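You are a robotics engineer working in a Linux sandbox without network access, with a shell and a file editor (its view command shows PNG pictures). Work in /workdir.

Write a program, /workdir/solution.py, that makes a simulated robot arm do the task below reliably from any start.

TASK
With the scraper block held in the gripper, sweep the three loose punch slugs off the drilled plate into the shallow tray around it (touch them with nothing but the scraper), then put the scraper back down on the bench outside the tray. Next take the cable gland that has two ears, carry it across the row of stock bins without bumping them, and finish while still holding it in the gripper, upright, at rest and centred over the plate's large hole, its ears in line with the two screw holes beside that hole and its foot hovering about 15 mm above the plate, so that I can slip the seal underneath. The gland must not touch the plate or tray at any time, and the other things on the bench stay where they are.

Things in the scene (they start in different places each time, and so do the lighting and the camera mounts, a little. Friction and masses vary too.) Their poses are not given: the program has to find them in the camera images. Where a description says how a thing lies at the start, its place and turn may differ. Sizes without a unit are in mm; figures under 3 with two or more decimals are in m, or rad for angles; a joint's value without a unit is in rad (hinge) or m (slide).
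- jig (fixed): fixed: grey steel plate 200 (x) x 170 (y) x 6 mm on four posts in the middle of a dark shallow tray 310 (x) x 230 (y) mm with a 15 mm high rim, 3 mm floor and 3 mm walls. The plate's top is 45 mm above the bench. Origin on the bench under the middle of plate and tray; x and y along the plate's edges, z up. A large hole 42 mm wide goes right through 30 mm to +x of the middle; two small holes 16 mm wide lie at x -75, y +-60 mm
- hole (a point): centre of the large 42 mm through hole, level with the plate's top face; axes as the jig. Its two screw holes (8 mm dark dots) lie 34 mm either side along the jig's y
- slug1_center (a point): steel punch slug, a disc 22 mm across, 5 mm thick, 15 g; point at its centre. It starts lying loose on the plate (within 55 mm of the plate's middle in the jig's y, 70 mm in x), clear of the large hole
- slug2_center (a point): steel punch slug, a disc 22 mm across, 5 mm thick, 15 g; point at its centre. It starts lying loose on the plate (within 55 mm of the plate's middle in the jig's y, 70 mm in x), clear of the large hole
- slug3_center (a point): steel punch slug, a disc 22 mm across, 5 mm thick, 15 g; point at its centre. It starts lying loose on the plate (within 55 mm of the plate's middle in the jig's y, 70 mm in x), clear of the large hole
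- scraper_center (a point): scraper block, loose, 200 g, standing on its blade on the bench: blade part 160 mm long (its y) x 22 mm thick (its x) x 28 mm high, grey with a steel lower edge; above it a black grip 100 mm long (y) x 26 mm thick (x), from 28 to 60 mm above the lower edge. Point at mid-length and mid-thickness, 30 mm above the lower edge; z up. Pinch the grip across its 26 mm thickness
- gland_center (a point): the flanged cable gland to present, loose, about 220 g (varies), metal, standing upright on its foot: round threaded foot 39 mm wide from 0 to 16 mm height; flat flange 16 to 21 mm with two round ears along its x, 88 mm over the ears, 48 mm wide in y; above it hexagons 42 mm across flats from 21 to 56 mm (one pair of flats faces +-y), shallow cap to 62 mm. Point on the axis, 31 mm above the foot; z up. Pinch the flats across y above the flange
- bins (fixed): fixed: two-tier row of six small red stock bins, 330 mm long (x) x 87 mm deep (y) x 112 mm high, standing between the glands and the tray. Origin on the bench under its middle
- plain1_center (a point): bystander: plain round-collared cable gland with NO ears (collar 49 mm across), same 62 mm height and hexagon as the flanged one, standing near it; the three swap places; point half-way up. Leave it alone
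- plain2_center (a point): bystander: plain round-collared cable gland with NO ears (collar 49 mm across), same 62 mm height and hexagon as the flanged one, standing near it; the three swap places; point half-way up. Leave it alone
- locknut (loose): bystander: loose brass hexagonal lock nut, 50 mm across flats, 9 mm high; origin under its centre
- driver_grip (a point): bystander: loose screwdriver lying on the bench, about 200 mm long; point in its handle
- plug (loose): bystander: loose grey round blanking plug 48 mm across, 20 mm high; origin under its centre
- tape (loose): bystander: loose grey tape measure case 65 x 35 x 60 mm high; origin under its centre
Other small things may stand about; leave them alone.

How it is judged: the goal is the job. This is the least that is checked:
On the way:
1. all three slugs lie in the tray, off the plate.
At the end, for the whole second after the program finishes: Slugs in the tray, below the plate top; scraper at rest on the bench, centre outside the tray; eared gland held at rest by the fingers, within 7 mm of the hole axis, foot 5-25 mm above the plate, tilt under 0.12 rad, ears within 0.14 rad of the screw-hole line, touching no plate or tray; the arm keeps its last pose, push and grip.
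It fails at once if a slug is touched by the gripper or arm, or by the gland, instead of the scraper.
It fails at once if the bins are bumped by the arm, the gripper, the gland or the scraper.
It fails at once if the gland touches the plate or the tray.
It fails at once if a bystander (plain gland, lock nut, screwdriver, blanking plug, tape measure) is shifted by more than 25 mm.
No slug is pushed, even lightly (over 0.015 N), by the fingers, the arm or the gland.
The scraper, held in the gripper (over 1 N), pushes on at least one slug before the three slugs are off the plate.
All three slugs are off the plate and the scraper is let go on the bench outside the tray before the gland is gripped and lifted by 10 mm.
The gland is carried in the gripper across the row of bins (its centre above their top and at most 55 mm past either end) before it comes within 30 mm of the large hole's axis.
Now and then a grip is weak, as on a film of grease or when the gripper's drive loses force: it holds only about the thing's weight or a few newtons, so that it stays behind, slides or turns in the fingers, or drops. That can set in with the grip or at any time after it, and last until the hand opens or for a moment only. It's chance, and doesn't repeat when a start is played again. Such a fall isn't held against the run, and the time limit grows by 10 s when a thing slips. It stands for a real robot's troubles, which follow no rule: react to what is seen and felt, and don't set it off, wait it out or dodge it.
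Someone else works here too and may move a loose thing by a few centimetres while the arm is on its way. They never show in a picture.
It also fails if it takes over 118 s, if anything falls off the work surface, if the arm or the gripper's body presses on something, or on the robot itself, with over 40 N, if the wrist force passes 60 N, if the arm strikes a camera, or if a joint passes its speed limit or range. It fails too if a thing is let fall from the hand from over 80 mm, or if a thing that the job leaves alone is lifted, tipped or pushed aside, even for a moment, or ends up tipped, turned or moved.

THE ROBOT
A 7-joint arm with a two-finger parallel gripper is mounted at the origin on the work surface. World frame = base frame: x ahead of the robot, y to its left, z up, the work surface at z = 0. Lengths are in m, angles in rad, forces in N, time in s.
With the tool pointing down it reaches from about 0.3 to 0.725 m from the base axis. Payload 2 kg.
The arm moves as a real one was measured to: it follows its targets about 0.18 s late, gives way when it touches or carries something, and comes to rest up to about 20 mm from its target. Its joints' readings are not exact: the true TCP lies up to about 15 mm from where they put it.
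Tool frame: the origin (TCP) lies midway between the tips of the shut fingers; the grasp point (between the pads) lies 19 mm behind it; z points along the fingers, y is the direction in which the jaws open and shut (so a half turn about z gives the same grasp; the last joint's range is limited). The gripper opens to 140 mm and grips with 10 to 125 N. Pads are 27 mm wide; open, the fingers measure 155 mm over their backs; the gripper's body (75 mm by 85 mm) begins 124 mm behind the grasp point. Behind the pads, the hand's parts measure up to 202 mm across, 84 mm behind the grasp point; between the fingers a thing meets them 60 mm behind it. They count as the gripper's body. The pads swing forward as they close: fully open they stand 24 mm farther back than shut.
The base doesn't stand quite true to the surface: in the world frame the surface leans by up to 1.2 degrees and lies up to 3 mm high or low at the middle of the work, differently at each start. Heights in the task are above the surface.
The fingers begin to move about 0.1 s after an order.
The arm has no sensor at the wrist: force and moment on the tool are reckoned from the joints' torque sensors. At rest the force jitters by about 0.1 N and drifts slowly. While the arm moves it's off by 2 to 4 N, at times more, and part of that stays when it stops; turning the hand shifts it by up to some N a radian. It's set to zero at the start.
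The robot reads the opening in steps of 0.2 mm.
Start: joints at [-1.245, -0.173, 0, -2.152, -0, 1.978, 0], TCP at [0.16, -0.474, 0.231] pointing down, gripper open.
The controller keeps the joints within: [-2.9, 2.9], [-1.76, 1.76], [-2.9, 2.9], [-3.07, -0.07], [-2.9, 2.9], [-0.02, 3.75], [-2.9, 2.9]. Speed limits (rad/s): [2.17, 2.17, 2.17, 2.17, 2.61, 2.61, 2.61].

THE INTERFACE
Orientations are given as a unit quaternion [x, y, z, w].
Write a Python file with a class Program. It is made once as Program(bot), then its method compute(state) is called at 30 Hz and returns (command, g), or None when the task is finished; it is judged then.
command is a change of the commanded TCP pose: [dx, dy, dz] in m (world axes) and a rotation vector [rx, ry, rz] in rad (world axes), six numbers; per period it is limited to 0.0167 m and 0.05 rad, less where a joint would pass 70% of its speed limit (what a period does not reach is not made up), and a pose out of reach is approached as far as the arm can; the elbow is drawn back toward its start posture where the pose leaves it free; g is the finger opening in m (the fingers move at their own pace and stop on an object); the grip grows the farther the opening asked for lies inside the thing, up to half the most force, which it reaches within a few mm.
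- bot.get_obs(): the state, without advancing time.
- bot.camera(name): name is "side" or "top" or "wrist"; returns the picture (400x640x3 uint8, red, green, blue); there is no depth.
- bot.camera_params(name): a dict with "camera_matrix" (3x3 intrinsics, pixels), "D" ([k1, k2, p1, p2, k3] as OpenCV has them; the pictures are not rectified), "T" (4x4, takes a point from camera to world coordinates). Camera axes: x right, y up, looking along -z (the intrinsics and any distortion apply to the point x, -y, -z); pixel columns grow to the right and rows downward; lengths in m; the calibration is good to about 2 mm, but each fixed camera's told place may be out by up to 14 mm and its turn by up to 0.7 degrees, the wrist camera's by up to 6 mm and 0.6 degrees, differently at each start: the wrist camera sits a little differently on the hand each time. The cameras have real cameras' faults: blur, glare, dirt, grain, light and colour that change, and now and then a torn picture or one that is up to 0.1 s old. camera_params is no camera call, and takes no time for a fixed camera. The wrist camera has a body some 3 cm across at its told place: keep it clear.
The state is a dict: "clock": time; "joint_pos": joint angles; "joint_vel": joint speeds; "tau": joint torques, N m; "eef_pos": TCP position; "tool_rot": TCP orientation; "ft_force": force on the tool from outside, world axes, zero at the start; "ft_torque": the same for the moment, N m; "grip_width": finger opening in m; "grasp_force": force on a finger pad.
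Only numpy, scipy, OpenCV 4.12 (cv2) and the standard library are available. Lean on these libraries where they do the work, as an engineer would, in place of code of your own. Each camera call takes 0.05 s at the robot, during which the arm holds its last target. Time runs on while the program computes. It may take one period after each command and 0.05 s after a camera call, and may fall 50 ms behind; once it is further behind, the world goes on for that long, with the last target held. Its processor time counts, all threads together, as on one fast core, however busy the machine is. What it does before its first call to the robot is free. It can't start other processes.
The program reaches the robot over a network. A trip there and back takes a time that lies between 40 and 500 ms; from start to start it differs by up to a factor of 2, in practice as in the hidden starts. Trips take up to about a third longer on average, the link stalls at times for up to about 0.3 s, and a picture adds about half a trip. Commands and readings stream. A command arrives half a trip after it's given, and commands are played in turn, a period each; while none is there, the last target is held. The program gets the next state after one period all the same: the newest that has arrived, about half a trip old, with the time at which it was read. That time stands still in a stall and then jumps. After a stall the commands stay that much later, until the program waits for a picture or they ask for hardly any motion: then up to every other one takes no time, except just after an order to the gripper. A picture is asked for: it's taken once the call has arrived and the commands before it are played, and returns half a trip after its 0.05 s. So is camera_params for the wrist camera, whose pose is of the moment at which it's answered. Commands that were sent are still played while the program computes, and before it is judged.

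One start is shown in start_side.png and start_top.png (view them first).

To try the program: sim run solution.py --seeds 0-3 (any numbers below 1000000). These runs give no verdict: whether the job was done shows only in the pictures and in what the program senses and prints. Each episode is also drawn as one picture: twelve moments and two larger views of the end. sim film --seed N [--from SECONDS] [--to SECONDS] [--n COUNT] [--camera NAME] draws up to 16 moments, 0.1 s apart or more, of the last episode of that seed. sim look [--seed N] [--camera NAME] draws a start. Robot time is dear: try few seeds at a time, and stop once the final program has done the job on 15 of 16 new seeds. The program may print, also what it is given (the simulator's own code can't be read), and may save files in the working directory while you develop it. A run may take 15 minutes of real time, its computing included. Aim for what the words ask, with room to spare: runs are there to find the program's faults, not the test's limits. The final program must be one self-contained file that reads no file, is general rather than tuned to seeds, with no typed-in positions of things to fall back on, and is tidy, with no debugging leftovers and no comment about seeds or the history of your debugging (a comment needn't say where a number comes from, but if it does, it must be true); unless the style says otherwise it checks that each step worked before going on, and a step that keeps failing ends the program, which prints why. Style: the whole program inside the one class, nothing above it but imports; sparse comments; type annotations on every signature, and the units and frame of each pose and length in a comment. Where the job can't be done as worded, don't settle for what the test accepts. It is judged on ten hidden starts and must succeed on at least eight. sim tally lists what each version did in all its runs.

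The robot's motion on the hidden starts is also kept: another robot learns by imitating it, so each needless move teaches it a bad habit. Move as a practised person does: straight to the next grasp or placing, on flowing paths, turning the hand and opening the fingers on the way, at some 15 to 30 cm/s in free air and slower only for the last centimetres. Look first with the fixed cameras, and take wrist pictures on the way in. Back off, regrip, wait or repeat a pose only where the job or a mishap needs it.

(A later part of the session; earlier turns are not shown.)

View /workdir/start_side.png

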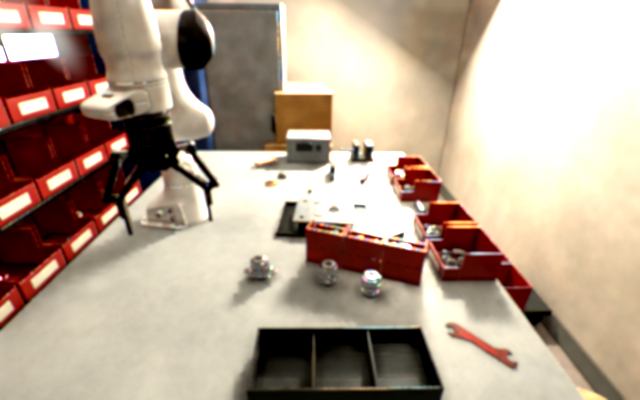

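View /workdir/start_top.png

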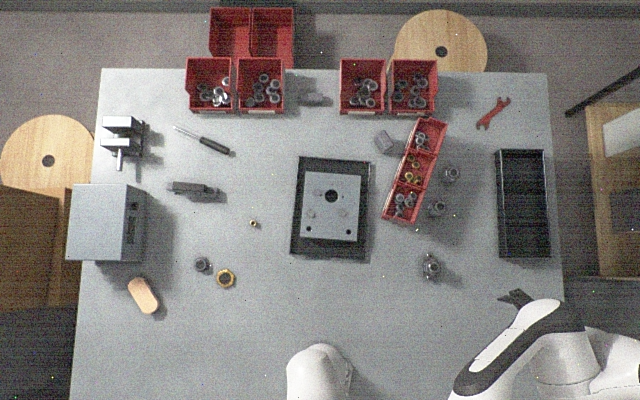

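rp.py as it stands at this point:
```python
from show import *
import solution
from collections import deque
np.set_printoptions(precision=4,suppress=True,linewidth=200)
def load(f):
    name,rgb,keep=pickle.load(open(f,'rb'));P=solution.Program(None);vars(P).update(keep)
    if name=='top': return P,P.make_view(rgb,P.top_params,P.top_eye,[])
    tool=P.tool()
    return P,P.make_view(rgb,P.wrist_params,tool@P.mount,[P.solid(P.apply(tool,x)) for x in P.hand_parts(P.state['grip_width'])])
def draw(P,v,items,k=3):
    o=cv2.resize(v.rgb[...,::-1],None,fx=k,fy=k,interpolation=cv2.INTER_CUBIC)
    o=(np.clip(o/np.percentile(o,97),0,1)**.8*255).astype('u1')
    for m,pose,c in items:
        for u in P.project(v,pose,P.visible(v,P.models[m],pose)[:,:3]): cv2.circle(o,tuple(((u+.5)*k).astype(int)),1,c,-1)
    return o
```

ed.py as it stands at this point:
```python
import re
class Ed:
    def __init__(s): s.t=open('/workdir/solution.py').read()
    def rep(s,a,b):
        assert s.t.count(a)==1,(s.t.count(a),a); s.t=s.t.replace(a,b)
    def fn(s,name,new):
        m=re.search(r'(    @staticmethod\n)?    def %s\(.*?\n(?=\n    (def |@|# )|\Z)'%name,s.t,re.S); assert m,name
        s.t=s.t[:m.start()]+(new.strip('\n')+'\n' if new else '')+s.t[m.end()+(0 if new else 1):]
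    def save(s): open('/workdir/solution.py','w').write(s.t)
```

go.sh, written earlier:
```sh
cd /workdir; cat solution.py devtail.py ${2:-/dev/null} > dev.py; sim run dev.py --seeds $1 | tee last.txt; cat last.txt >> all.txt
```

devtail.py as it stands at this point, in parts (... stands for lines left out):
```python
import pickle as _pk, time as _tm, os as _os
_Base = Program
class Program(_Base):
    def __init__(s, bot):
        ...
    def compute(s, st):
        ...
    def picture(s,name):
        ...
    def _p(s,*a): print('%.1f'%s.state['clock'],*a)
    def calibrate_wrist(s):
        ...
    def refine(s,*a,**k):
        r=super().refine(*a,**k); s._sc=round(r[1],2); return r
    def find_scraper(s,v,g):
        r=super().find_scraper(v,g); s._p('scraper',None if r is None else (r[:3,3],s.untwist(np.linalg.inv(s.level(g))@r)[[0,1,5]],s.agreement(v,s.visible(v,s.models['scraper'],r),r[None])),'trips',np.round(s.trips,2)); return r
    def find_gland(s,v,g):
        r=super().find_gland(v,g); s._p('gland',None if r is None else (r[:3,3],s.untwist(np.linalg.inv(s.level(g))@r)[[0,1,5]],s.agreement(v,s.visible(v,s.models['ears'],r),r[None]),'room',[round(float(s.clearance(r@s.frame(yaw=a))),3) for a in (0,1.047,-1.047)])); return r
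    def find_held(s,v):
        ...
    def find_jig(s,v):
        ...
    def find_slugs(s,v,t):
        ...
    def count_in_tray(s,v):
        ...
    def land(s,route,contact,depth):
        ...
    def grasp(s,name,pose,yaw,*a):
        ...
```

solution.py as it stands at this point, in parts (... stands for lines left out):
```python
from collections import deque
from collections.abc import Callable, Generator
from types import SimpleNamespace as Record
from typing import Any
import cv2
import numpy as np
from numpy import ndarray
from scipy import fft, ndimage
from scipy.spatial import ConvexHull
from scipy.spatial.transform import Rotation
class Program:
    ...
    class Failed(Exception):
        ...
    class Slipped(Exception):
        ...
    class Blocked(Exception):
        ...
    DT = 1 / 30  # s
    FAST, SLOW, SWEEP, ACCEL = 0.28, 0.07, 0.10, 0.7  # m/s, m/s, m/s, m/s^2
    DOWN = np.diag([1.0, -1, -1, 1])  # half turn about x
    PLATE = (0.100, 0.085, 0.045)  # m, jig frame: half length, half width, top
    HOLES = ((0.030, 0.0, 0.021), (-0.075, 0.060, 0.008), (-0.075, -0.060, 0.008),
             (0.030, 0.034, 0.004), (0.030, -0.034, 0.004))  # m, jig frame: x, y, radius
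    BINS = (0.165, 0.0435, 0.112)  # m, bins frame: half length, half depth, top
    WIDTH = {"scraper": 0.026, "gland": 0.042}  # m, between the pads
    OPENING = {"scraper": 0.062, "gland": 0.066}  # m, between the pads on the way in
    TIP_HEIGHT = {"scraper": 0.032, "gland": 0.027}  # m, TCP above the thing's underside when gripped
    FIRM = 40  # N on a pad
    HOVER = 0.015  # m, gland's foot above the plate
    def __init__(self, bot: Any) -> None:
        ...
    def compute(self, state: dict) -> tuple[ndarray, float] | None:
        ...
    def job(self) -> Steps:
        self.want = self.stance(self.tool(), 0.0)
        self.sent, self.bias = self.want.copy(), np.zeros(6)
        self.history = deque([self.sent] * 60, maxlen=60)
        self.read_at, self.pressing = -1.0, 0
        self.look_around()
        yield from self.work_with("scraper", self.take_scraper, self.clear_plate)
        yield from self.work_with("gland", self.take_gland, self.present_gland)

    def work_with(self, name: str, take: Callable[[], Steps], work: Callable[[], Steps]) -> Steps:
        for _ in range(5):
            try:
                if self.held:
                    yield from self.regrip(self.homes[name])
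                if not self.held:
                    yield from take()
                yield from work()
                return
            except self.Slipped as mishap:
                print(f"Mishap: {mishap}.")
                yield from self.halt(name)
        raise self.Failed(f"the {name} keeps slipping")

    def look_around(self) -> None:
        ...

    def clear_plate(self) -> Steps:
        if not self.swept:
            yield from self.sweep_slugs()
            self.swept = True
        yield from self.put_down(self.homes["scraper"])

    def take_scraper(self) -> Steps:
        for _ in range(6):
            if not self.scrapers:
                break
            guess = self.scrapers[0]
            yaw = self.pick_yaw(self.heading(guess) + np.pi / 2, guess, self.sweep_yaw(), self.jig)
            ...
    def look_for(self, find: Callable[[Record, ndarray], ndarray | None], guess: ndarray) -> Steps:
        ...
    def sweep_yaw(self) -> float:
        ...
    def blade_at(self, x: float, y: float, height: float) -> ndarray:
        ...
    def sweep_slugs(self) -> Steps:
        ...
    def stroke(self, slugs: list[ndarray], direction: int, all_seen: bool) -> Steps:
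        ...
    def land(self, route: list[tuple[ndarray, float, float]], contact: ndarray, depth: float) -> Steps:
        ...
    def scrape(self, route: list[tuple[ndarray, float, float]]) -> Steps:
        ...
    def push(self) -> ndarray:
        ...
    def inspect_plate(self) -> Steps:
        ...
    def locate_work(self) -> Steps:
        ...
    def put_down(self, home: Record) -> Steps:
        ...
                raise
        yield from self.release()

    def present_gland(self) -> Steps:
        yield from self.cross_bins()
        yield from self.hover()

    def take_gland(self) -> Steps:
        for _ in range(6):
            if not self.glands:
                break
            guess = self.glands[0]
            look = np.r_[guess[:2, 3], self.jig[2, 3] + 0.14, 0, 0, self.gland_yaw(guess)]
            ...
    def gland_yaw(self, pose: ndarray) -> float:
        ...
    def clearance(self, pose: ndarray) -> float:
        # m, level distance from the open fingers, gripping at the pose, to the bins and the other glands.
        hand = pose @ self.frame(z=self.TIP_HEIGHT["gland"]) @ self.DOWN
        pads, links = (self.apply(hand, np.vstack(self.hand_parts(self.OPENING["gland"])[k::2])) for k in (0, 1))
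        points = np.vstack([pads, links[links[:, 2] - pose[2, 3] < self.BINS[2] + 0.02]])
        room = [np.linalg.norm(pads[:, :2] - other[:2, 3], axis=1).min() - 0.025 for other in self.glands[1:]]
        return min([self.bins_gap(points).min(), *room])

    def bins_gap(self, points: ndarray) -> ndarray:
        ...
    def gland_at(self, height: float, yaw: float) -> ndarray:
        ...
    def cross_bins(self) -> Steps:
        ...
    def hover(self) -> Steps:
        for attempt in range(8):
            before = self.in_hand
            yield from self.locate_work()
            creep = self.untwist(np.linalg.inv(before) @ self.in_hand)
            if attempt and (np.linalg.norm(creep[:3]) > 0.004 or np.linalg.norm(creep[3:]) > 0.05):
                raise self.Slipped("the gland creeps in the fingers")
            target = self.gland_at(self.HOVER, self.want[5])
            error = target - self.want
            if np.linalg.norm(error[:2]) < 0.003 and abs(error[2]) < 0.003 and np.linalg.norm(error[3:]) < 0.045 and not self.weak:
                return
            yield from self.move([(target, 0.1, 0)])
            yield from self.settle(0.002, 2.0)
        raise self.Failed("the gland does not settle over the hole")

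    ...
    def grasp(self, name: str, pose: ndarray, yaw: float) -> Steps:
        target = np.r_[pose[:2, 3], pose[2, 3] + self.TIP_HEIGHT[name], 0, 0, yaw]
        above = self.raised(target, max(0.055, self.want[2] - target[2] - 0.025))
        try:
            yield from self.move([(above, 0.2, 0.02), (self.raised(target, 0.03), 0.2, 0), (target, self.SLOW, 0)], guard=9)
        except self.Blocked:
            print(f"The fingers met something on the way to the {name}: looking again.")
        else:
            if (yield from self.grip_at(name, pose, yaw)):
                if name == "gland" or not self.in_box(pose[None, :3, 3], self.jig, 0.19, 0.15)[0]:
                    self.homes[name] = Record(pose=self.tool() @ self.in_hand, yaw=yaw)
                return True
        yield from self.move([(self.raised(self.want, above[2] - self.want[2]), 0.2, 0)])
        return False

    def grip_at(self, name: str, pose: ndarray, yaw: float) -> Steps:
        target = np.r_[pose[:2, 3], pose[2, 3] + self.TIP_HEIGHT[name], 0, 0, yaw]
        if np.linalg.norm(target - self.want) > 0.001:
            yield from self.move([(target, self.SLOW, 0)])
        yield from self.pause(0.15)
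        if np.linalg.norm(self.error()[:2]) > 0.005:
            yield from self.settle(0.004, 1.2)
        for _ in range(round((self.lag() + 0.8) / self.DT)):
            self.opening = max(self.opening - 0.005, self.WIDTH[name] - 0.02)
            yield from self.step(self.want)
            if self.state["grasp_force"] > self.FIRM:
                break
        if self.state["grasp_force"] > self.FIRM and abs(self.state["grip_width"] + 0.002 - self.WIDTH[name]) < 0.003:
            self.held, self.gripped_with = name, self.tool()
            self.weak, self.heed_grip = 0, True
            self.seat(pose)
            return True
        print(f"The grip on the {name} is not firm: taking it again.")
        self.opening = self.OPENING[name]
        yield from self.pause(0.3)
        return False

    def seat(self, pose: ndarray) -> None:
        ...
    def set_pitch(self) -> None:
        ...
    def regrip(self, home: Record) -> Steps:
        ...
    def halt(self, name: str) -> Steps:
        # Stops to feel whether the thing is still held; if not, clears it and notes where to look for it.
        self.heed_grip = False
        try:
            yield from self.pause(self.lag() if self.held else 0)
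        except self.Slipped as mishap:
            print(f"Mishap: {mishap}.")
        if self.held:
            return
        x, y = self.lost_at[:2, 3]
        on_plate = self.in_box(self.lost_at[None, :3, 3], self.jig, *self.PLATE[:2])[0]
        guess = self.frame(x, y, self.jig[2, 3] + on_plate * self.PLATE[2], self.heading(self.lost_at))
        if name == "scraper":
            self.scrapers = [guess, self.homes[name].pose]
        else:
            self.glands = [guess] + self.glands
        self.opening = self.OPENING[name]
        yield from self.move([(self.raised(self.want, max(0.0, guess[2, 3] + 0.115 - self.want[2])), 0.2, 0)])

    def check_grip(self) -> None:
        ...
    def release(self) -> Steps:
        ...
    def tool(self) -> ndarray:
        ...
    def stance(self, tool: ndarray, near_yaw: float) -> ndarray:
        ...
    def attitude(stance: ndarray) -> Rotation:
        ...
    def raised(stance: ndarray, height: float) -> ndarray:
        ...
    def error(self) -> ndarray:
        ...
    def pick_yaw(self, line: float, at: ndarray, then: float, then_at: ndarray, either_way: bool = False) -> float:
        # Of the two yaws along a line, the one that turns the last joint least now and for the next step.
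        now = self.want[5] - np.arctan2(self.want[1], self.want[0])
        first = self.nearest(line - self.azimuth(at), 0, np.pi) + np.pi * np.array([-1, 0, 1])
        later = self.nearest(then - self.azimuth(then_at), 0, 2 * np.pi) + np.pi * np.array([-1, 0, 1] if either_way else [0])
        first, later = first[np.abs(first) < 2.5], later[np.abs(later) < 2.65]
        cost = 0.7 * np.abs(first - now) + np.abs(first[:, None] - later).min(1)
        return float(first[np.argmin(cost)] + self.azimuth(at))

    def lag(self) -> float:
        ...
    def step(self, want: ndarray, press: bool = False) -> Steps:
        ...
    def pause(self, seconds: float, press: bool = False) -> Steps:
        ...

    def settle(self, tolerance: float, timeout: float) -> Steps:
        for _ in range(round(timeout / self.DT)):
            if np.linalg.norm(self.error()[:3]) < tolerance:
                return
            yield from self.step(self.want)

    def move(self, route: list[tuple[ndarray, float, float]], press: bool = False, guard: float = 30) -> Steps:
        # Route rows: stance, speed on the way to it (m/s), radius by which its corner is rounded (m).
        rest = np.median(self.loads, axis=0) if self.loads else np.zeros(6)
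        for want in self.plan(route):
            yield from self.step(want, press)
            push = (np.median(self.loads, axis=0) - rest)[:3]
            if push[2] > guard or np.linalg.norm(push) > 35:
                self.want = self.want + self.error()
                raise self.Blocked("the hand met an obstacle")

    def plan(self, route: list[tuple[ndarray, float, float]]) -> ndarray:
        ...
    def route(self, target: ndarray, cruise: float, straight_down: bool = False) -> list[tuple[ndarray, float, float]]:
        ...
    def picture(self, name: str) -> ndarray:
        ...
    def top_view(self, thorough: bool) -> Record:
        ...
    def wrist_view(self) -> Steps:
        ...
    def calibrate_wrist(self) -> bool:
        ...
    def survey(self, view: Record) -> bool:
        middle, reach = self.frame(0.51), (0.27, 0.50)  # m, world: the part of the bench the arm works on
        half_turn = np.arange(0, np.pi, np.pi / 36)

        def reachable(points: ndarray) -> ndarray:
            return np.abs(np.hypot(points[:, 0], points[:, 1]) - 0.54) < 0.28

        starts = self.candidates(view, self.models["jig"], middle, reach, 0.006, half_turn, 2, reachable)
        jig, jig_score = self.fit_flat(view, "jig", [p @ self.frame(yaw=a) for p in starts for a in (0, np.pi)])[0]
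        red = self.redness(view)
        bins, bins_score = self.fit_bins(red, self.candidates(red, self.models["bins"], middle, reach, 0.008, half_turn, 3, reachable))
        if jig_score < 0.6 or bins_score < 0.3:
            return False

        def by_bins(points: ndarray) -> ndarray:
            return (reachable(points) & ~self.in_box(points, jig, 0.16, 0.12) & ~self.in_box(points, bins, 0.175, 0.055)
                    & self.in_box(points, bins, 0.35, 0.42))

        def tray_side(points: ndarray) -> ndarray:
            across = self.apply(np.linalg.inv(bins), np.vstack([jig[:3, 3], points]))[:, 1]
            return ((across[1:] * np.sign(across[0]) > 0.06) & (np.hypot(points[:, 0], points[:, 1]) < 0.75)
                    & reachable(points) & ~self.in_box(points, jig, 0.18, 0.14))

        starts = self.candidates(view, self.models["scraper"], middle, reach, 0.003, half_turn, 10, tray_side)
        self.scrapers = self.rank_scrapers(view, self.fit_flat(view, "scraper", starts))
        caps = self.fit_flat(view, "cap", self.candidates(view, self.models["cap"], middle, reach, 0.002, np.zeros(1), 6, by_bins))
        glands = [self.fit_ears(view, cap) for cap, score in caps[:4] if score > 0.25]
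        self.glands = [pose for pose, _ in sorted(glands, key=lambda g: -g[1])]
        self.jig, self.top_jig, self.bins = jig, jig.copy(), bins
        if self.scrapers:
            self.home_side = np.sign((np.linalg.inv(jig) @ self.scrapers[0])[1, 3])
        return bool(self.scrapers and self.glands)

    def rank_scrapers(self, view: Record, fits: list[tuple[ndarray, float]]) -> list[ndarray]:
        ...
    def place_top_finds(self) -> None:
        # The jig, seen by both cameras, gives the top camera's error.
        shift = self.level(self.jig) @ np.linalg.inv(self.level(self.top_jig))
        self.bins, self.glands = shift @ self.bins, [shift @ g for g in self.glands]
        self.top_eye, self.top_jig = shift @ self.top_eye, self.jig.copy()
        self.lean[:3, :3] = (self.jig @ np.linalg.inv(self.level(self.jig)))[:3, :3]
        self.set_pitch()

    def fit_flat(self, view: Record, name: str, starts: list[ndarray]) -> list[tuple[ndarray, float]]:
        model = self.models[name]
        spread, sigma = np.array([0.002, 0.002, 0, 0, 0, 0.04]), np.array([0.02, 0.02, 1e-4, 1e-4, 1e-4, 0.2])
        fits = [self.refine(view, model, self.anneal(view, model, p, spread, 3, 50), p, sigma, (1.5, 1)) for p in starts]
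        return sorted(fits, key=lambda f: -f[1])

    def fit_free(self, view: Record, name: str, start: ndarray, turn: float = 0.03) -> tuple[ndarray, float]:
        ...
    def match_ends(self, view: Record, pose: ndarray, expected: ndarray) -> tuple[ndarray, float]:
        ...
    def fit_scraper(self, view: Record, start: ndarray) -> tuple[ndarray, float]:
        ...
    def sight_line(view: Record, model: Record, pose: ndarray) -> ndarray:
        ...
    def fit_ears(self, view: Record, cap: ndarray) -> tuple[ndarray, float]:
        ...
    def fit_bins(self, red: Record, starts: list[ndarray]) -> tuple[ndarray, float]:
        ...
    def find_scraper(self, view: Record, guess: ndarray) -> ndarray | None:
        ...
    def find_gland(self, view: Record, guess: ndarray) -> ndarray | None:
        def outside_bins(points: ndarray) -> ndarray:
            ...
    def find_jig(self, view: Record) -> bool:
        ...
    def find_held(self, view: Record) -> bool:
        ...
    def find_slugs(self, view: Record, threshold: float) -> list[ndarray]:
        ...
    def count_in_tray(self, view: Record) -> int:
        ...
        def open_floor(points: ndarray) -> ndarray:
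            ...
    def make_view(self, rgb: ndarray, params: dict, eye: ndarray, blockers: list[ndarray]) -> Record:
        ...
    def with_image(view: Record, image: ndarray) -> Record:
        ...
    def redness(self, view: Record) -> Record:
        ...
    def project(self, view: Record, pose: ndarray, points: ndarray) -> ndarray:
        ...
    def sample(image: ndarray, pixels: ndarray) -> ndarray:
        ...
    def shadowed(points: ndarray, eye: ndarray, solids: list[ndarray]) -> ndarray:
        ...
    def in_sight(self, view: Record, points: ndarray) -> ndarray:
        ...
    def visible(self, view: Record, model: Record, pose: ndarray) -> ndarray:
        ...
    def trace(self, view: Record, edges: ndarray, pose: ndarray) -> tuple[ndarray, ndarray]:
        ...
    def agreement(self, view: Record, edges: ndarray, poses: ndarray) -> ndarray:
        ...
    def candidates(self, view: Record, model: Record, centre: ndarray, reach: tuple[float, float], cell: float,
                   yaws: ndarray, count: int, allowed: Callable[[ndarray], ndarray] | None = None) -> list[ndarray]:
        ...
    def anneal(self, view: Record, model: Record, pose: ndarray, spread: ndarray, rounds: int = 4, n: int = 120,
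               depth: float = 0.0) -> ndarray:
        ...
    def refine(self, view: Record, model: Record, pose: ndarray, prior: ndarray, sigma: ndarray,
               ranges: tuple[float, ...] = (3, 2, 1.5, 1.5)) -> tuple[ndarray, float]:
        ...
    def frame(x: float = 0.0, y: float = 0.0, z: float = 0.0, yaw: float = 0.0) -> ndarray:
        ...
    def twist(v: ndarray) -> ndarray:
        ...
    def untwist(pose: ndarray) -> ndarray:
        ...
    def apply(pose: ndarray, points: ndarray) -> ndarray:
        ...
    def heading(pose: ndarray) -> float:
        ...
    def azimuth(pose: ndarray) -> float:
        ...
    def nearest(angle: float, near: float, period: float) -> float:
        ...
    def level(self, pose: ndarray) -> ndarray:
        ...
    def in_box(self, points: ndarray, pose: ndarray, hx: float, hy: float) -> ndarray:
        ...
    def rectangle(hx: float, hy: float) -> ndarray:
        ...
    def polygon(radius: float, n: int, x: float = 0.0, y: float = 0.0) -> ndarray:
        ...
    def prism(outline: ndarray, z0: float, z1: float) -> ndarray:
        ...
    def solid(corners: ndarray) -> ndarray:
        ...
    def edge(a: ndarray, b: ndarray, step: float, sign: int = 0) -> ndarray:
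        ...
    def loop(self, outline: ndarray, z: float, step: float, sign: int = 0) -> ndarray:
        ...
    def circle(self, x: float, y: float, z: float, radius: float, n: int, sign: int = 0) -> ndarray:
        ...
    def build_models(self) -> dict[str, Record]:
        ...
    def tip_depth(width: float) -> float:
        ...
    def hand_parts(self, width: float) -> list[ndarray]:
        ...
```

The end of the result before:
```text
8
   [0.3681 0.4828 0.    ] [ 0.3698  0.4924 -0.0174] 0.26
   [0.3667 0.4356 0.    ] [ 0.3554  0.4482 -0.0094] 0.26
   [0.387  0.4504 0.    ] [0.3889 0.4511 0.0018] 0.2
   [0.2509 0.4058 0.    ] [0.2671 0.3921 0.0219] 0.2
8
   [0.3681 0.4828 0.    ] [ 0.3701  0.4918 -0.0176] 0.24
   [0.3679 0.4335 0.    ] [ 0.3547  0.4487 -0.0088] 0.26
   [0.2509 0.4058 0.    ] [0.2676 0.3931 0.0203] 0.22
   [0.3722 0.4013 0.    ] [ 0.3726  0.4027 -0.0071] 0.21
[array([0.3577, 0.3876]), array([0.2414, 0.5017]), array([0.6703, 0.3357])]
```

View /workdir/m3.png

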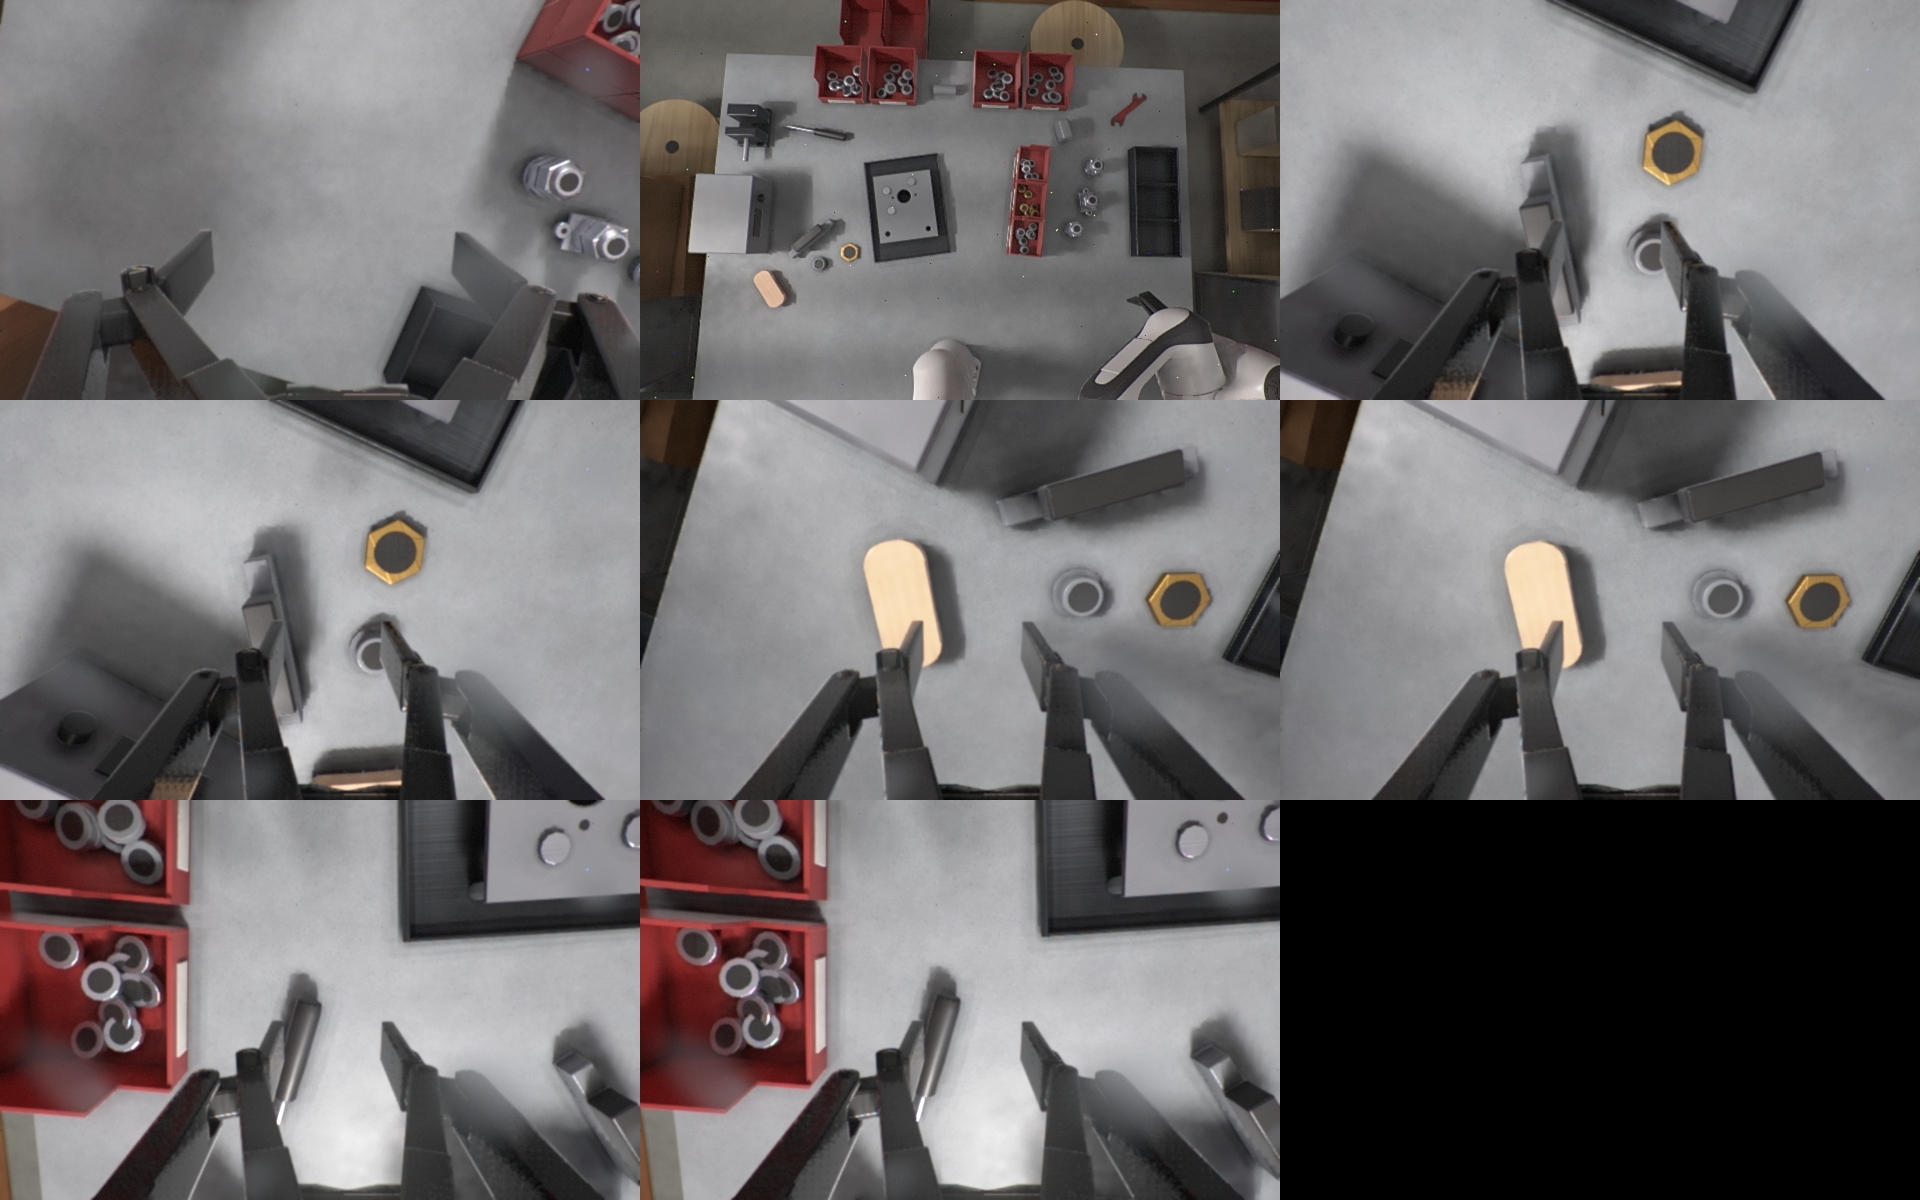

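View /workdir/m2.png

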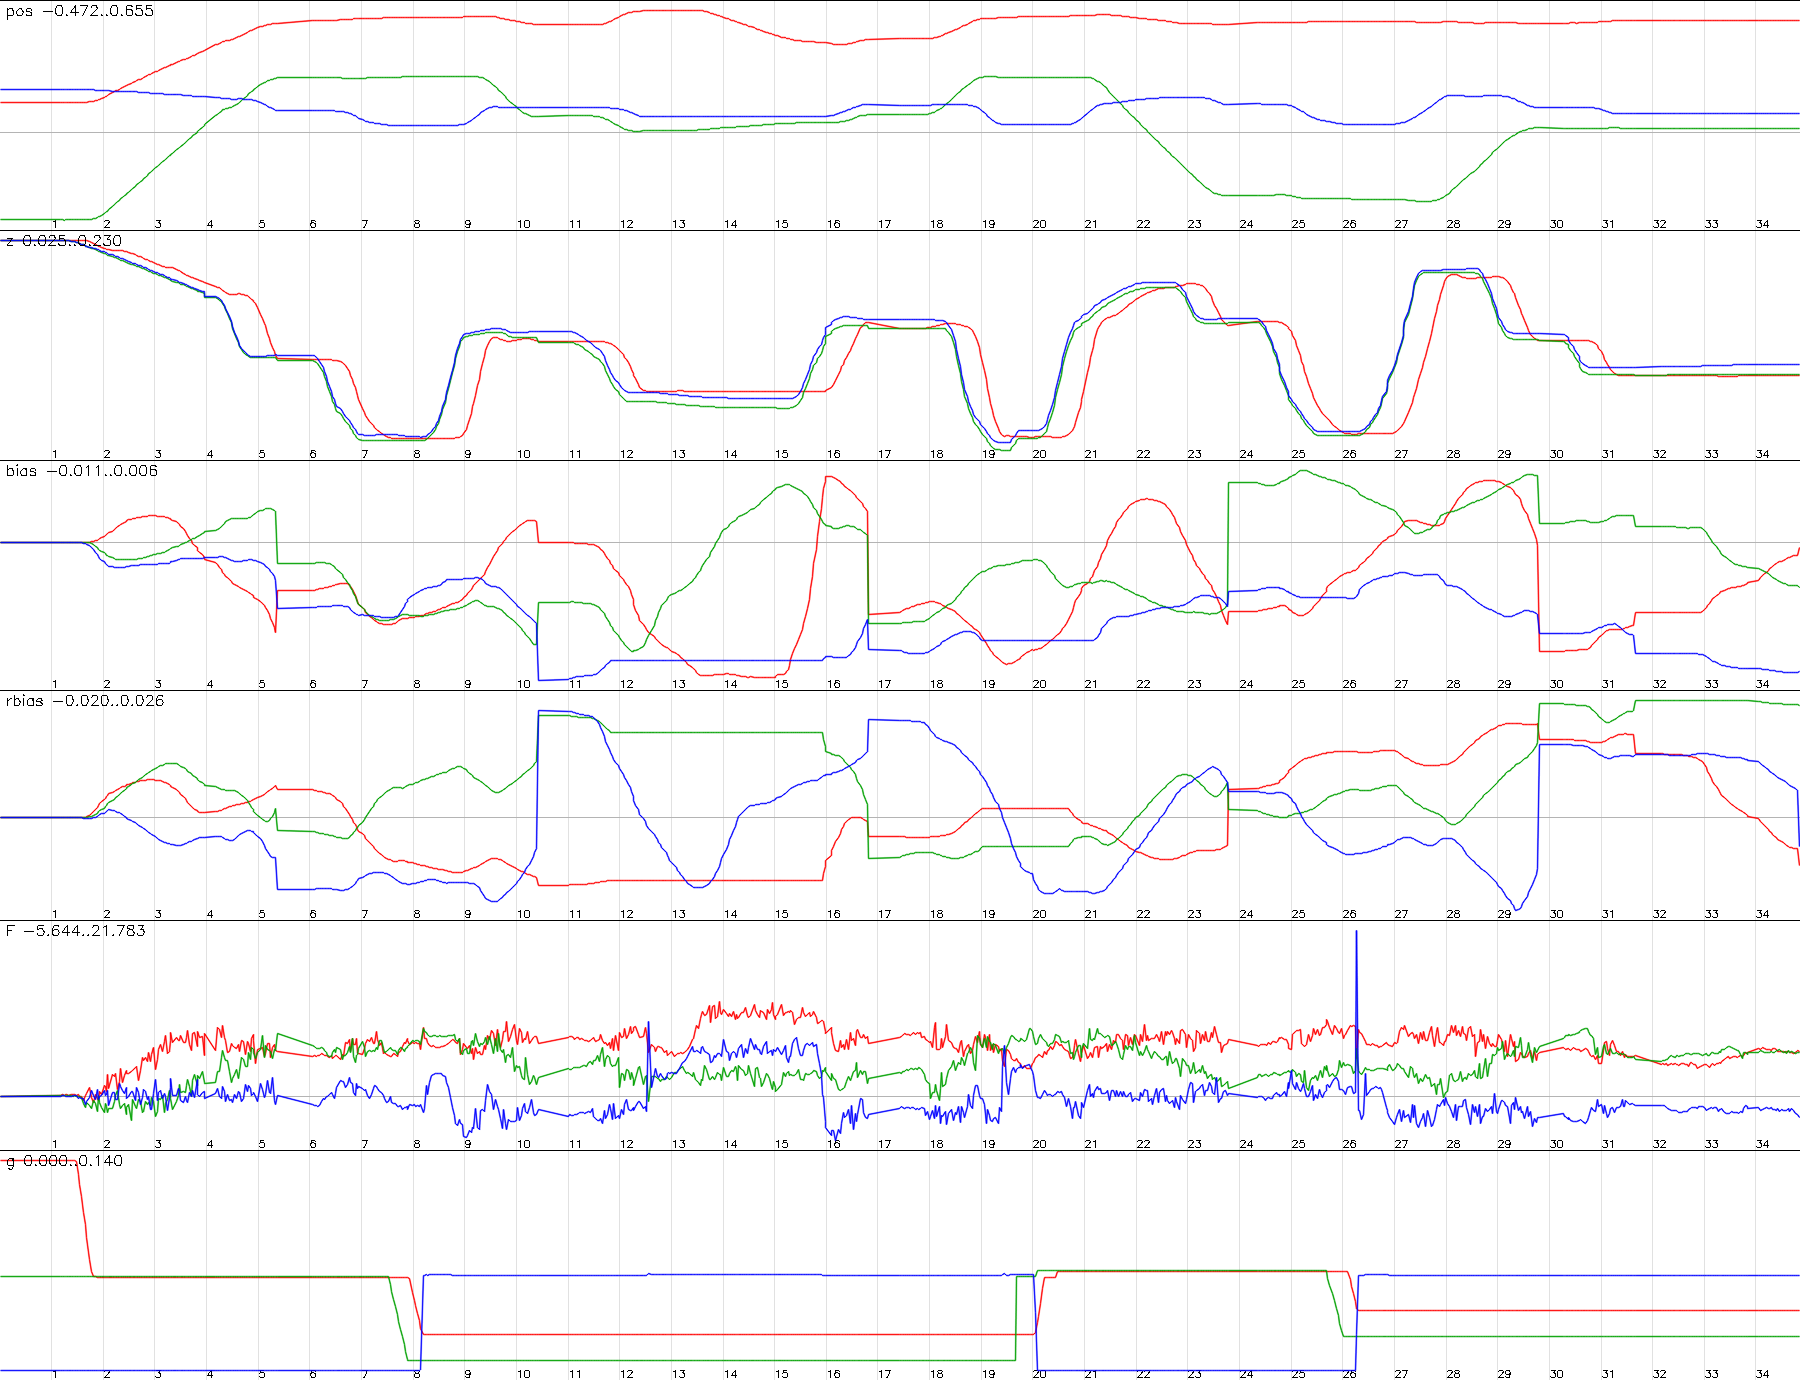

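```bash
cd /workdir; python3 -c "
from rp import *
for sd,t,p in ((2,6.9,(.4787,.3986)),(3,4.2,(.535,.292)),(8,5.2,(.375,.425))):
  L=log(rundir(sd));T=np.array([l[0]['clock'] for l in L]);E=np.array([l[0]['eef_pos'] for l in L])
  e=np.array([np.interp(t,T,E[:,k]) for k in range(3)]);print(sd,e,np.linalg.norm(e-[*p,.03]),np.linalg.norm(e[:2]-p))
P,v=load(rundir(8)+'/p02.pkl');P2,w=load(rundir(8)+'/p05.pkl')
def ray(v,u):
  return v.eye[:3,3],v.eye[:3,:3]@np.linalg.inv(v.K)@[*u,1]
def hit(v,u,z):
  o,d=ray(v,u);return o+d*(z-o[2])/d[2]
print(hit(v,(131,252),0),hit(v,(135,179),0),[hit(v,(107,252),z) for z in (.1,.13,.16)],hit(w,(298,86),0),[hit(w,(278,70),z) for z in (.1,.13,.16)])
"
```

```text
2 [0.3709 0.3611 0.1739] 0.18366785794870066 0.11410880781060798
3 [0.4315 0.0668 0.1834] 0.2914995069541895 0.24786311803733324
8 [0.3387 0.3229 0.1644] 0.1726530285826052 0.10835443140025786
[0.3198 0.5419 0.    ] [0.5436 0.5456 0.    ] [array([0.3214, 0.5622, 0.1   ]), array([0.3223, 0.5469, 0.13  ]), array([0.3233, 0.5316, 0.16  ])] [0.324  0.5636 0.    ] [array([0.324 , 0.5716, 0.1   ]), array([0.3226, 0.5675, 0.13  ]), array([0.3212, 0.5634, 0.16  ])]
```

```bash
cd /workdir; python3 - <<'E'
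from ed import Ed
e=Ed()
e.rep('''        yield from self.work_with("scraper", self.take_scraper, self.clear_plate)
        yield from self.work_with("gland", self.take_gland, self.present_gland)''','''        yield from self.work_with("scraper", self.clear_plate)
        yield from self.work_with("gland", self.present_gland)''')
e.rep("name: str, take: Callable[[], Steps], work:","name: str, work:")
e.rep("yield from take()","yield from self.take(name)")
e.fn('take_gland','')
e.fn('look_for','')
e.fn('take_scraper','''
    def take(self, name: str) -> Steps:
        find, yaw_for = (self.find_scraper, self.scraper_yaw) if name == "scraper" else (self.find_gland, self.gland_yaw)
        searching = False
        for _ in range(9):
            guess = self.guesses[name][0]
            height = guess[2, 3] + self.LOOK_HEIGHT[name] + 0.09 * searching
            look = np.r_[guess[:2, 3], height, 0, 0, yaw_for(guess)]
            yield from self.move(self.route(look, max(0.175, height)), opening=0.11)
            pose = find((yield from self.wrist_view()), guess, searching)
            if pose is None:
                print(f"The {name} is not where expected: looking wider.")
                if searching:
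                    self.guesses[name].append(self.guesses[name].pop(0))
                searching = True
            elif searching or np.linalg.norm(pose[:2, 3] - look[:2]) > 0.07:
                searching = False
            elif (yield from self.grasp(name, pose, yaw_for(pose))):
                return
        raise self.Failed(f"could not find the {name} standing and grip it")

    def scraper_yaw(self, pose: ndarray) -> float:
        return self.pick_yaw(self.heading(pose) + np.pi / 2, pose, self.sweep_yaw(), self.jig)
''')
e.rep('''    FIRM = 40''','''    LOOK_HEIGHT = {"scraper": 0.115, "gland": 0.14}  # m, TCP above the thing's underside for the last picture
    FIRM = 40''')
e.rep("cost = 0.7 * np.abs(first - now)","cost = (0.7 if np.linalg.norm(at[:2, 3] - self.want[:2]) > 0.1 else 3) * np.abs(first - now)")
e.rep("press: bool = False, guard: float = 30) -> Steps:","press: bool = False, guard: float = 30,\n             opening: float | None = None) -> Steps:")
e.rep("""            yield from self.step(want, press)
            push =""","""            if opening is not None and want[2] > 0.13:
                self.opening = opening
            yield from self.step(want, press)
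            push =""")
e.rep("""        try:
            yield from self.move([(above, 0.2, 0.02)""","""        self.opening = self.OPENING[name]
        try:
            yield from self.move([(above, 0.2, 0.02)""")
e.rep('''        if name == "scraper":
            self.scrapers = [guess, self.homes[name].pose]
        else:
            self.glands = [guess] + self.glands
''','''        self.guesses[name] = [guess, self.homes[name].pose]
''')
e.rep("for other in self.glands[1:]]","for other in self.bystanders\n                if np.linalg.norm(other[:2, 3] - pose[:2, 3]) > 0.045]")
e.rep('''        self.scrapers = self.rank_scrapers(view, self.fit_flat(view, "scraper", starts))''','''        scrapers = self.rank_scrapers(view, self.fit_flat(view, "scraper", starts))''')
e.rep('''        self.glands = [pose for pose, _ in sorted(glands, key=lambda g: -g[1])]
        self.jig, self.top_jig, self.bins = jig, jig.copy(), bins
        if self.scrapers:
            self.home_side = np.sign((np.linalg.inv(jig) @ self.scrapers[0])[1, 3])
        return bool(self.scrapers and self.glands)''','''        if not scrapers or not glands:
            return False
        self.bystanders = [pose for pose, _ in sorted(glands, key=lambda g: -g[1])]
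        self.guesses = {"scraper": scrapers, "gland": list(self.bystanders)}
        self.jig, self.top_jig, self.bins = jig, jig.copy(), bins
        self.home_side = -np.sign((np.linalg.inv(jig) @ bins)[1, 3])
        return True''')
e.rep('''        self.bins, self.glands = shift @ self.bins, [shift @ g for g in self.glands]
        self.top_eye, self.top_jig = shift @ self.top_eye, self.jig.copy()
''','''        self.shift_top_finds(shift)
        self.top_jig = self.jig.copy()
''')
e.rep('''    def fit_flat(''','''    def shift_top_finds(self, shift: ndarray) -> None:
        self.bins = shift @ self.bins
        self.bystanders = [shift @ pose for pose in self.bystanders]
        self.guesses["gland"] = [shift @ pose for pose in self.guesses["gland"]]

    def fit_flat(''')
e.fn('find_scraper','''
    def find_scraper(self, view: Record, guess: ndarray, wide: bool) -> ndarray | None:
        reach, turn = (0.2, np.pi / 2) if wide else (0.09, 0.6)
        starts = self.candidates(view, self.models["scraper"], self.level(guess), (reach, reach), 0.0025,
                                 np.arange(-turn, turn, 0.06), 8 if wide else 4)
        pose, score = max((self.fit_scraper(view, p) for p in starts), key=lambda f: f[1])
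        if score < 0.55:
            return None
        self.guesses["scraper"][0] = self.level(pose)
        return self.level(pose)
''')
e.fn('find_gland','''
    def find_gland(self, view: Record, guess: ndarray, wide: bool) -> ndarray | None:
        def outside_bins(points: ndarray) -> ndarray:
            return self.bins_gap(points) > 0

        reach = 0.24 if wide else 0.15
        starts = self.candidates(view, self.models["cap"], self.level(guess), (reach, reach), 0.0015, np.zeros(1), 4, outside_bins)
        fits = []
        for cap, score in self.fit_flat(view, "cap", starts):
            if score > 0.3:
                pose, _ = self.fit_free(view, "gland", self.fit_ears(view, cap)[0], 0.06)
                fits.append((pose, self.agreement(view, self.visible(view, self.models["ears"], pose), pose[None])[0]))
        fits.sort(key=lambda f: -f[1])
        if not fits or fits[0][1] < 0.3:
            return None
        # Glands that stand where the top camera saw them tell what is left of its error.
        seen = [self.level(pose) for pose, _ in fits]
        shifts = [s[:2, 3] - g[:2, 3] for s in seen for g in self.bystanders if np.linalg.norm(s[:2, 3] - g[:2, 3]) < 0.018]
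        if shifts:
            self.shift_top_finds(self.frame(*np.mean(shifts, axis=0)))
        self.bystanders = seen[1:] + [g for g in self.bystanders if all(np.linalg.norm(s[:2, 3] - g[:2, 3]) > 0.05 for s in seen)]
        self.guesses["gland"][0] = seen[0]
        return seen[0]
''')
e.rep("np.linalg.norm(error[:2]) < 0.003 and abs(error[2]) < 0.003 and","np.linalg.norm(error[:2]) < 0.0035 and abs(error[2]) < 0.0035 and")
e.save()
s=open('devtail.py').read()
s=s.replace("(s,v,g):","(s,v,g,w):").replace("find_scraper(v,g)","find_scraper(v,g,w)").replace("find_gland(v,g)","find_gland(v,g,w)")
s+='''    def job(s):
        yield from super().job()
        for _ in range(2): rgb=s.picture('wrist')
        tool=s.tool(); v=s.make_view(rgb,s.wrist_params,tool@s.mount,[s.solid(s.apply(tool,p)) for p in s.hand_parts(s.state['grip_width'])])
        print('AFTER'); s.find_held(v); s.find_jig(v)
'''
open('devtail.py','w').write(s)
E
cat > touch.py <<'E'
_B2=Program
class Program(_B2):
    def job(s):
        yield from super().job()
        t=s.gland_at(0,s.want[5]); t[:2]+=s.jig[:2,0]*-.07
        yield from s.move([(s.raised(t,.015),.1,0)]); yield from s.pause(.8); yield from s.locate_work()
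        t=s.want.copy(); f0=np.median(s.loads,axis=0)[2]
        for k in range(60):
            yield from s.step(s.raised(t,-.0005*k),press=True)
            if k%5==0: print(k,'foot %.4f'%(np.linalg.inv(s.jig@s.frame(.03,0,.045))@s.tool()@s.in_hand)[2,3],'%.1f'%(np.median(s.loads,axis=0)[2]-f0))
        yield from s.pause(1,True); print('TOUCH foot %.4f'%(np.linalg.inv(s.jig@s.frame(.03,0,.045))@s.tool()@s.in_hand)[2,3],np.median(s.loads,axis=0)[2]-f0)
E
bash go.sh 8,9,11 touch.py
```

```text
seed 8: ran (42.23 s, 0.63 s of it while the program computed)
  peaks (forces smoothed over 0.04 s; joint_speed as a share of its limit): {'wrist_N': 12.95, 'joint_speed': 0.32}; upsets: ['scraper was moved 16 mm at 5.2 s']
  printed:
    DIR /workdir/d/run_1799220057_24402
    0.6 cal True [ 0.0044  0.0016 -0.0042  0.0003 -0.0016  0.0004]
    6.0 scraper (array([0.3797, 0.4446, 0.0004]), array([0.0477, 0.0381, 0.2086]), array([0.5468])) trips [0.24 0.23 0.37]
    8.2 grasp scraper True err [ 0.002  -0.0002  0.0015 -0.0085 -0.0001 -0.0129] w 0.0242 F 51.9
    11.0 held True 0.62 [-0.0002  0.0001  0.0004 -0.     -0.     -0.0011]
    11.0 jig True 0.94 [ 0.0082  0.0048  0.0059 -0.0037 -0.008  -0.0106]
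    11.0 slugs [[52.0, 49.0], [70.0, -26.0]] tray 0
    12.8 land scraper dz -0.0065 [ 1.8 -1.6  3.7 -0.5  0.1  0.1]
    17.4 held True 0.7 [-0.0001 -0.0005  0.0009  0.     -0.     -0.001 ]
    17.4 jig True 0.94 [-0.0009 -0.0021 -0.001   0.0007  0.0056  0.0039]
    17.4 slugs [] tray 3
    19.9 land scraper dz 0.0023 [-1.2 -0.9  5.9 -0.5 -0.1 -0. ]
    25.4 gland (array([ 0.4993, -0.4204,  0.0077]), array([ 0.0024, -0.0066,  0.0052]), array([0.7184]), 'room', [0.044, 0.034, 0.049])
    27.7 grasp gland True err [ 0.005  -0.001   0.0032  0.0102 -0.001  -0.0046] w 0.0394 F 63.0
    32.2 held True 0.72 [-0.0001  0.0003 -0.0008  0.      0.     -0.0003]
    32.2 jig True 0.9 [ 0.0013 -0.0009 -0.0002 -0.0016  0.0015 -0.0018]
    32.2    FOOT [-0.0123 -0.0041  0.0477  0.0125  0.0008  1.5856]
    34.1 held True 0.71 [ 0.0001 -0.     -0.0002  0.      0.     -0.0002]
    34.1 jig True 0.89 [-0.0004  0.0016 -0.0001  0.0033 -0.0018  0.0017]
    34.1    FOOT [-0.0003 -0.001   0.0138  0.0024  0.005   1.5692]
    AFTER
    34.9 held True 0.71 [-0.     -0.      0.0001  0.      0.     -0.0002]
    34.9 jig True 0.87 [-0.0002  0.      0.      0.0001  0.0003 -0.0005]
    34.9    FOOT [-0.0001 -0.0012  0.0139  0.0019  0.0049  1.5694]
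    37.5 held True 0.72 [-0.     -0.      0.      0.      0.     -0.0003]
    37.5 jig True 0.92 [-0.0004 -0.0006  0.0015 -0.0027 -0.0034  0.0018]
    37.5    FOOT [-0.0669 -0.0015  0.0135 -0.0011  0.0077  1.5671]
    0 foot 0.0136 -0.9
    5 foot 0.0137 -3.1
    10 foot 0.0136 -3.0
    15 foot 0.0130 -2.9
    20 foot 0.0114 -1.9
    25 foot 0.0097 -1.2
    30 foot 0.0083 -1.3
    35 foot 0.0072 -1.3
    40 foot 0.0057 -1.6
    45 foot 0.0042 -0.5
    50 foot 0.0017 -0.0
    55 foot -0.0009 -0.9
    TOUCH foot -0.0023 2.70434897496497
    Done: the gland hovers over the large hole.
seed 9: ran (46.38 s, 0.92 s of it while the program computed)
  peaks (forces smoothed over 0.04 s; joint_speed as a share of its limit): {'wrist_N': 14.27, 'joint_speed': 0.35}; upsets: ['scraper was moved 22 mm at 5.6 s']
  printed:
    DIR /workdir/d/run_1799220058_24403
    0.5 cal True [ 0.0012 -0.0028 -0.0046  0.     -0.0004 -0.0006]
    6.5 scraper (array([ 0.4942,  0.3294, -0.006 ]), array([ 0.0015, -0.0149,  0.0887]), array([0.4458])) trips [0.2  0.23 0.19 0.21 0.22]
    8.5 grasp scraper True err [ 0.0034  0.0014  0.0037 -0.0076 -0.0014 -0.0185] w 0.0240 F 63.2
    Mishap: the grip on the scraper went weak.
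    10.2 land scraper dz -0.0019 [ 0.3  0.2  3.8 -0.1  0.1 -0. ]
    14.3 held True 0.66 [-0.0003  0.0043  0.0039  0.      0.      0.0007]
    14.3 jig True 0.93 [-0.0061 -0.0077  0.0057 -0.0123 -0.0048 -0.0025]
    14.3 slugs [[51.0, 49.0], [-64.0, 18.0], [-43.0, -33.0]] tray 0
    15.9 land scraper dz -0.0067 [ 0.2  0.1  4.  -0.5  0.2  0. ]
    20.3 held True 0.59 [ 0.0003  0.0005  0.0006 -0.     -0.      0.0005]
    20.3 jig True 0.95 [ 0.0002 -0.0013 -0.0018 -0.0015  0.006  -0.0019]
    20.3 slugs [] tray 3
    22.6 land scraper dz 0.0047 [ 0.3 -0.1  4.  -0.4  0.2  0. ]
    27.3 gland (array([ 0.4331, -0.3335,  0.0075]), array([-0.0053, -0.006 , -0.0065]), array([0.6316]), 'room', [0.029, 0.06, 0.027])
    29.4 grasp gland True err [ 0.0028 -0.002   0.0015  0.0017  0.004  -0.0006] w 0.0396 F 63.4
    33.4 held True 0.62 [ 0.0016 -0.      0.0003 -0.      0.      0.0006]
    33.4 jig True 0.92 [ 0.0029 -0.0003  0.0008  0.0066 -0.0026 -0.0061]
    33.4    FOOT [-0.0094  0.0002  0.0503  0.0086  0.0115  1.6022]
    37.0 held True 0.59 [ 0.0001  0.0001 -0.0002 -0.      0.      0.0003]
    37.0 jig True 0.91 [-0.0026  0.0016 -0.002  -0.003   0.0025  0.0046]
    37.0    FOOT [ 0.0035 -0.0049  0.0163 -0.0084  0.0055  1.5665]
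    38.4 held True 0.59 [ 0.     -0.     -0.     -0.      0.      0.0003]
    38.4 jig True 0.9 [ 0.     -0.0003  0.0002 -0.0006  0.0002  0.0003]
    38.4    FOOT [-0.0002  0.      0.0149 -0.0013  0.0006  1.5626]
    AFTER
    39.2 held True 0.59 [-0.      0.      0.     -0.      0.      0.0003]
    39.2 jig True 0.9 [-0.      0.     -0.     -0.0002  0.0002  0.0005]
    39.2    FOOT [-0.0002 -0.0001  0.0149 -0.0013  0.0003  1.5623]
    41.8 held True 0.59 [-0.0001 -0.      0.0003 -0.      0.      0.0003]
    41.8 jig True 0.9 [-0.0002 -0.0005  0.0011 -0.0026 -0.0042  0.0049]
    41.8    FOOT [-0.0709 -0.0001  0.0158  0.0023  0.0009  1.561 ]
    0 foot 0.0158 0.0
    5 foot 0.0158 0.3
    10 foot 0.0158 0.4
    15 foot 0.0154 0.5
    20 foot 0.0140 1.0
    25 foot 0.0125 1.3
    30 foot 0.0109 1.6
    35 foot 0.0090 1.9
    40 foot 0.0065 1.3
    45 foot 0.0042 1.1
    50 foot 0.0016 1.5
    55 foot 0.0003 0.7
    TOUCH foot 0.0003 6.595900520003918
    Done: the gland hovers over the large hole.
seed 11: ran (52.64 s, 0.84 s of it while the program computed)
  peaks (forces smoothed over 0.04 s; joint_speed as a share of its limit): {'wrist_N': 9.04, 'joint_speed': 0.57}
  printed:
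    DIR /workdir/d/run_1799220058_24405
    0.8 cal True [ 0.0063 -0.0028 -0.0011 -0.0022  0.     -0.0018]
    7.8 scraper None trips [0.38 0.34 0.39 0.32 0.49]
    The scraper is not where expected: looking wider.
    9.9 scraper (array([0.4615, 0.4257, 0.0046]), array([ 0.0054, -0.0776, -1.2184]), array([0.4517])) trips [0.38 0.34 0.39 0.32 0.49 0.46]
    12.8 scraper (array([0.4587, 0.4287, 0.0075]), array([ 0.0033,  0.0025, -0.0151]), array([0.5445])) trips [0.38 0.34 0.39 0.32 0.49 0.46 0.4 ]
    14.9 grasp scraper True err [ 0.0028  0.0026  0.003  -0.0007  0.0022 -0.0022] w 0.0230 F 62.1
    18.1 held True 0.7 [ 0.0001 -0.0011 -0.0101 -0.     -0.      0.0013]
    18.1 jig True 0.94 [ 0.0243  0.0085  0.0021 -0.001  -0.0119 -0.0137]
    18.1 slugs [[64.0, 43.0], [-51.0, -2.0], [52.0, -49.0]] tray 0
    20.0 land scraper dz -0.0029 [ 1.1 -2.2  4.  -0.5  0.1 -0. ]
    24.8 held True 0.8 [ 0.0001  0.0004  0.0001  0.     -0.     -0.0006]
    24.8 jig True 0.93 [-0.0011 -0.001   0.0002  0.0001  0.004  -0.0042]
    24.8 slugs [] tray 3
    28.6 land scraper dz -0.0076 [-2.7  0.7  3.5 -0.  -0.1  0.1]
    34.5 gland (array([ 0.5088, -0.4631,  0.0069]), array([-0.0081,  0.0026,  0.0178]), array([0.6482]), 'room', [0.039, 0.028, 0.049])
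    36.7 grasp gland True err [ 0.0012 -0.0024  0.0028  0.003   0.008   0.0066] w 0.0400 F 49.3
    41.5 held True 0.64 [ 0.0007  0.0001 -0.0006 -0.      0.     -0.0007]
    41.5 jig True 0.85 [ 0.0025 -0.0019 -0.0012  0.0037  0.0024 -0.0018]
    41.5    FOOT [-0.0118 -0.0058  0.0497 -0.0078  0.0073 -1.5562]
    43.7 held True 0.7 [-0.      0.     -0.     -0.      0.     -0.0005]
    43.7 jig True 0.86 [-0.0007  0.0011 -0.0005  0.0009 -0.0016  0.0021]
    43.7    FOOT [ 0.0005 -0.0005  0.0141 -0.0043  0.0029 -1.5727]
    AFTER
    45.0 held True 0.7 [ 0.0001  0.      0.0003 -0.      0.     -0.0004]
    45.0 jig True 0.87 [-0.0001  0.0002  0.0001  0.001   0.0006 -0.0002]
    45.0    FOOT [ 0.0008 -0.0009  0.0143 -0.0046  0.0015 -1.5732]
    47.9 held True 0.69 [-0.0001  0.     -0.0003 -0.      0.     -0.0006]
    47.9 jig True 0.91 [-0.0024  0.0006  0.0014 -0.005  -0.0037  0.0038]
    47.9    FOOT [-0.0647 -0.0021  0.0136 -0.0022 -0.0029 -1.5718]
    0 foot 0.0137 0.0
    5 foot 0.0138 -1.6
    10 foot 0.0138 -1.8
    15 foot 0.0138 -1.7
    20 foot 0.0133 -1.8
    25 foot 0.0116 -0.8
    30 foot 0.0101 0.2
    35 foot 0.0087 -0.1
    40 foot 0.0073 0.1
    45 foot 0.0061 -0.8
    50 foot 0.0046 -0.4
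    55 foot 0.0021 0.0
    TOUCH foot -0.0017 3.587263297683399
    Done: the gland hovers over the large hole.
seed 8 drawn, picture: /workdir/pics/film_18_8.png
seed 9 drawn, picture: /workdir/pics/film_18_9.png
seed 11 drawn, picture: /workdir/pics/film_18_11.png
3 run
```

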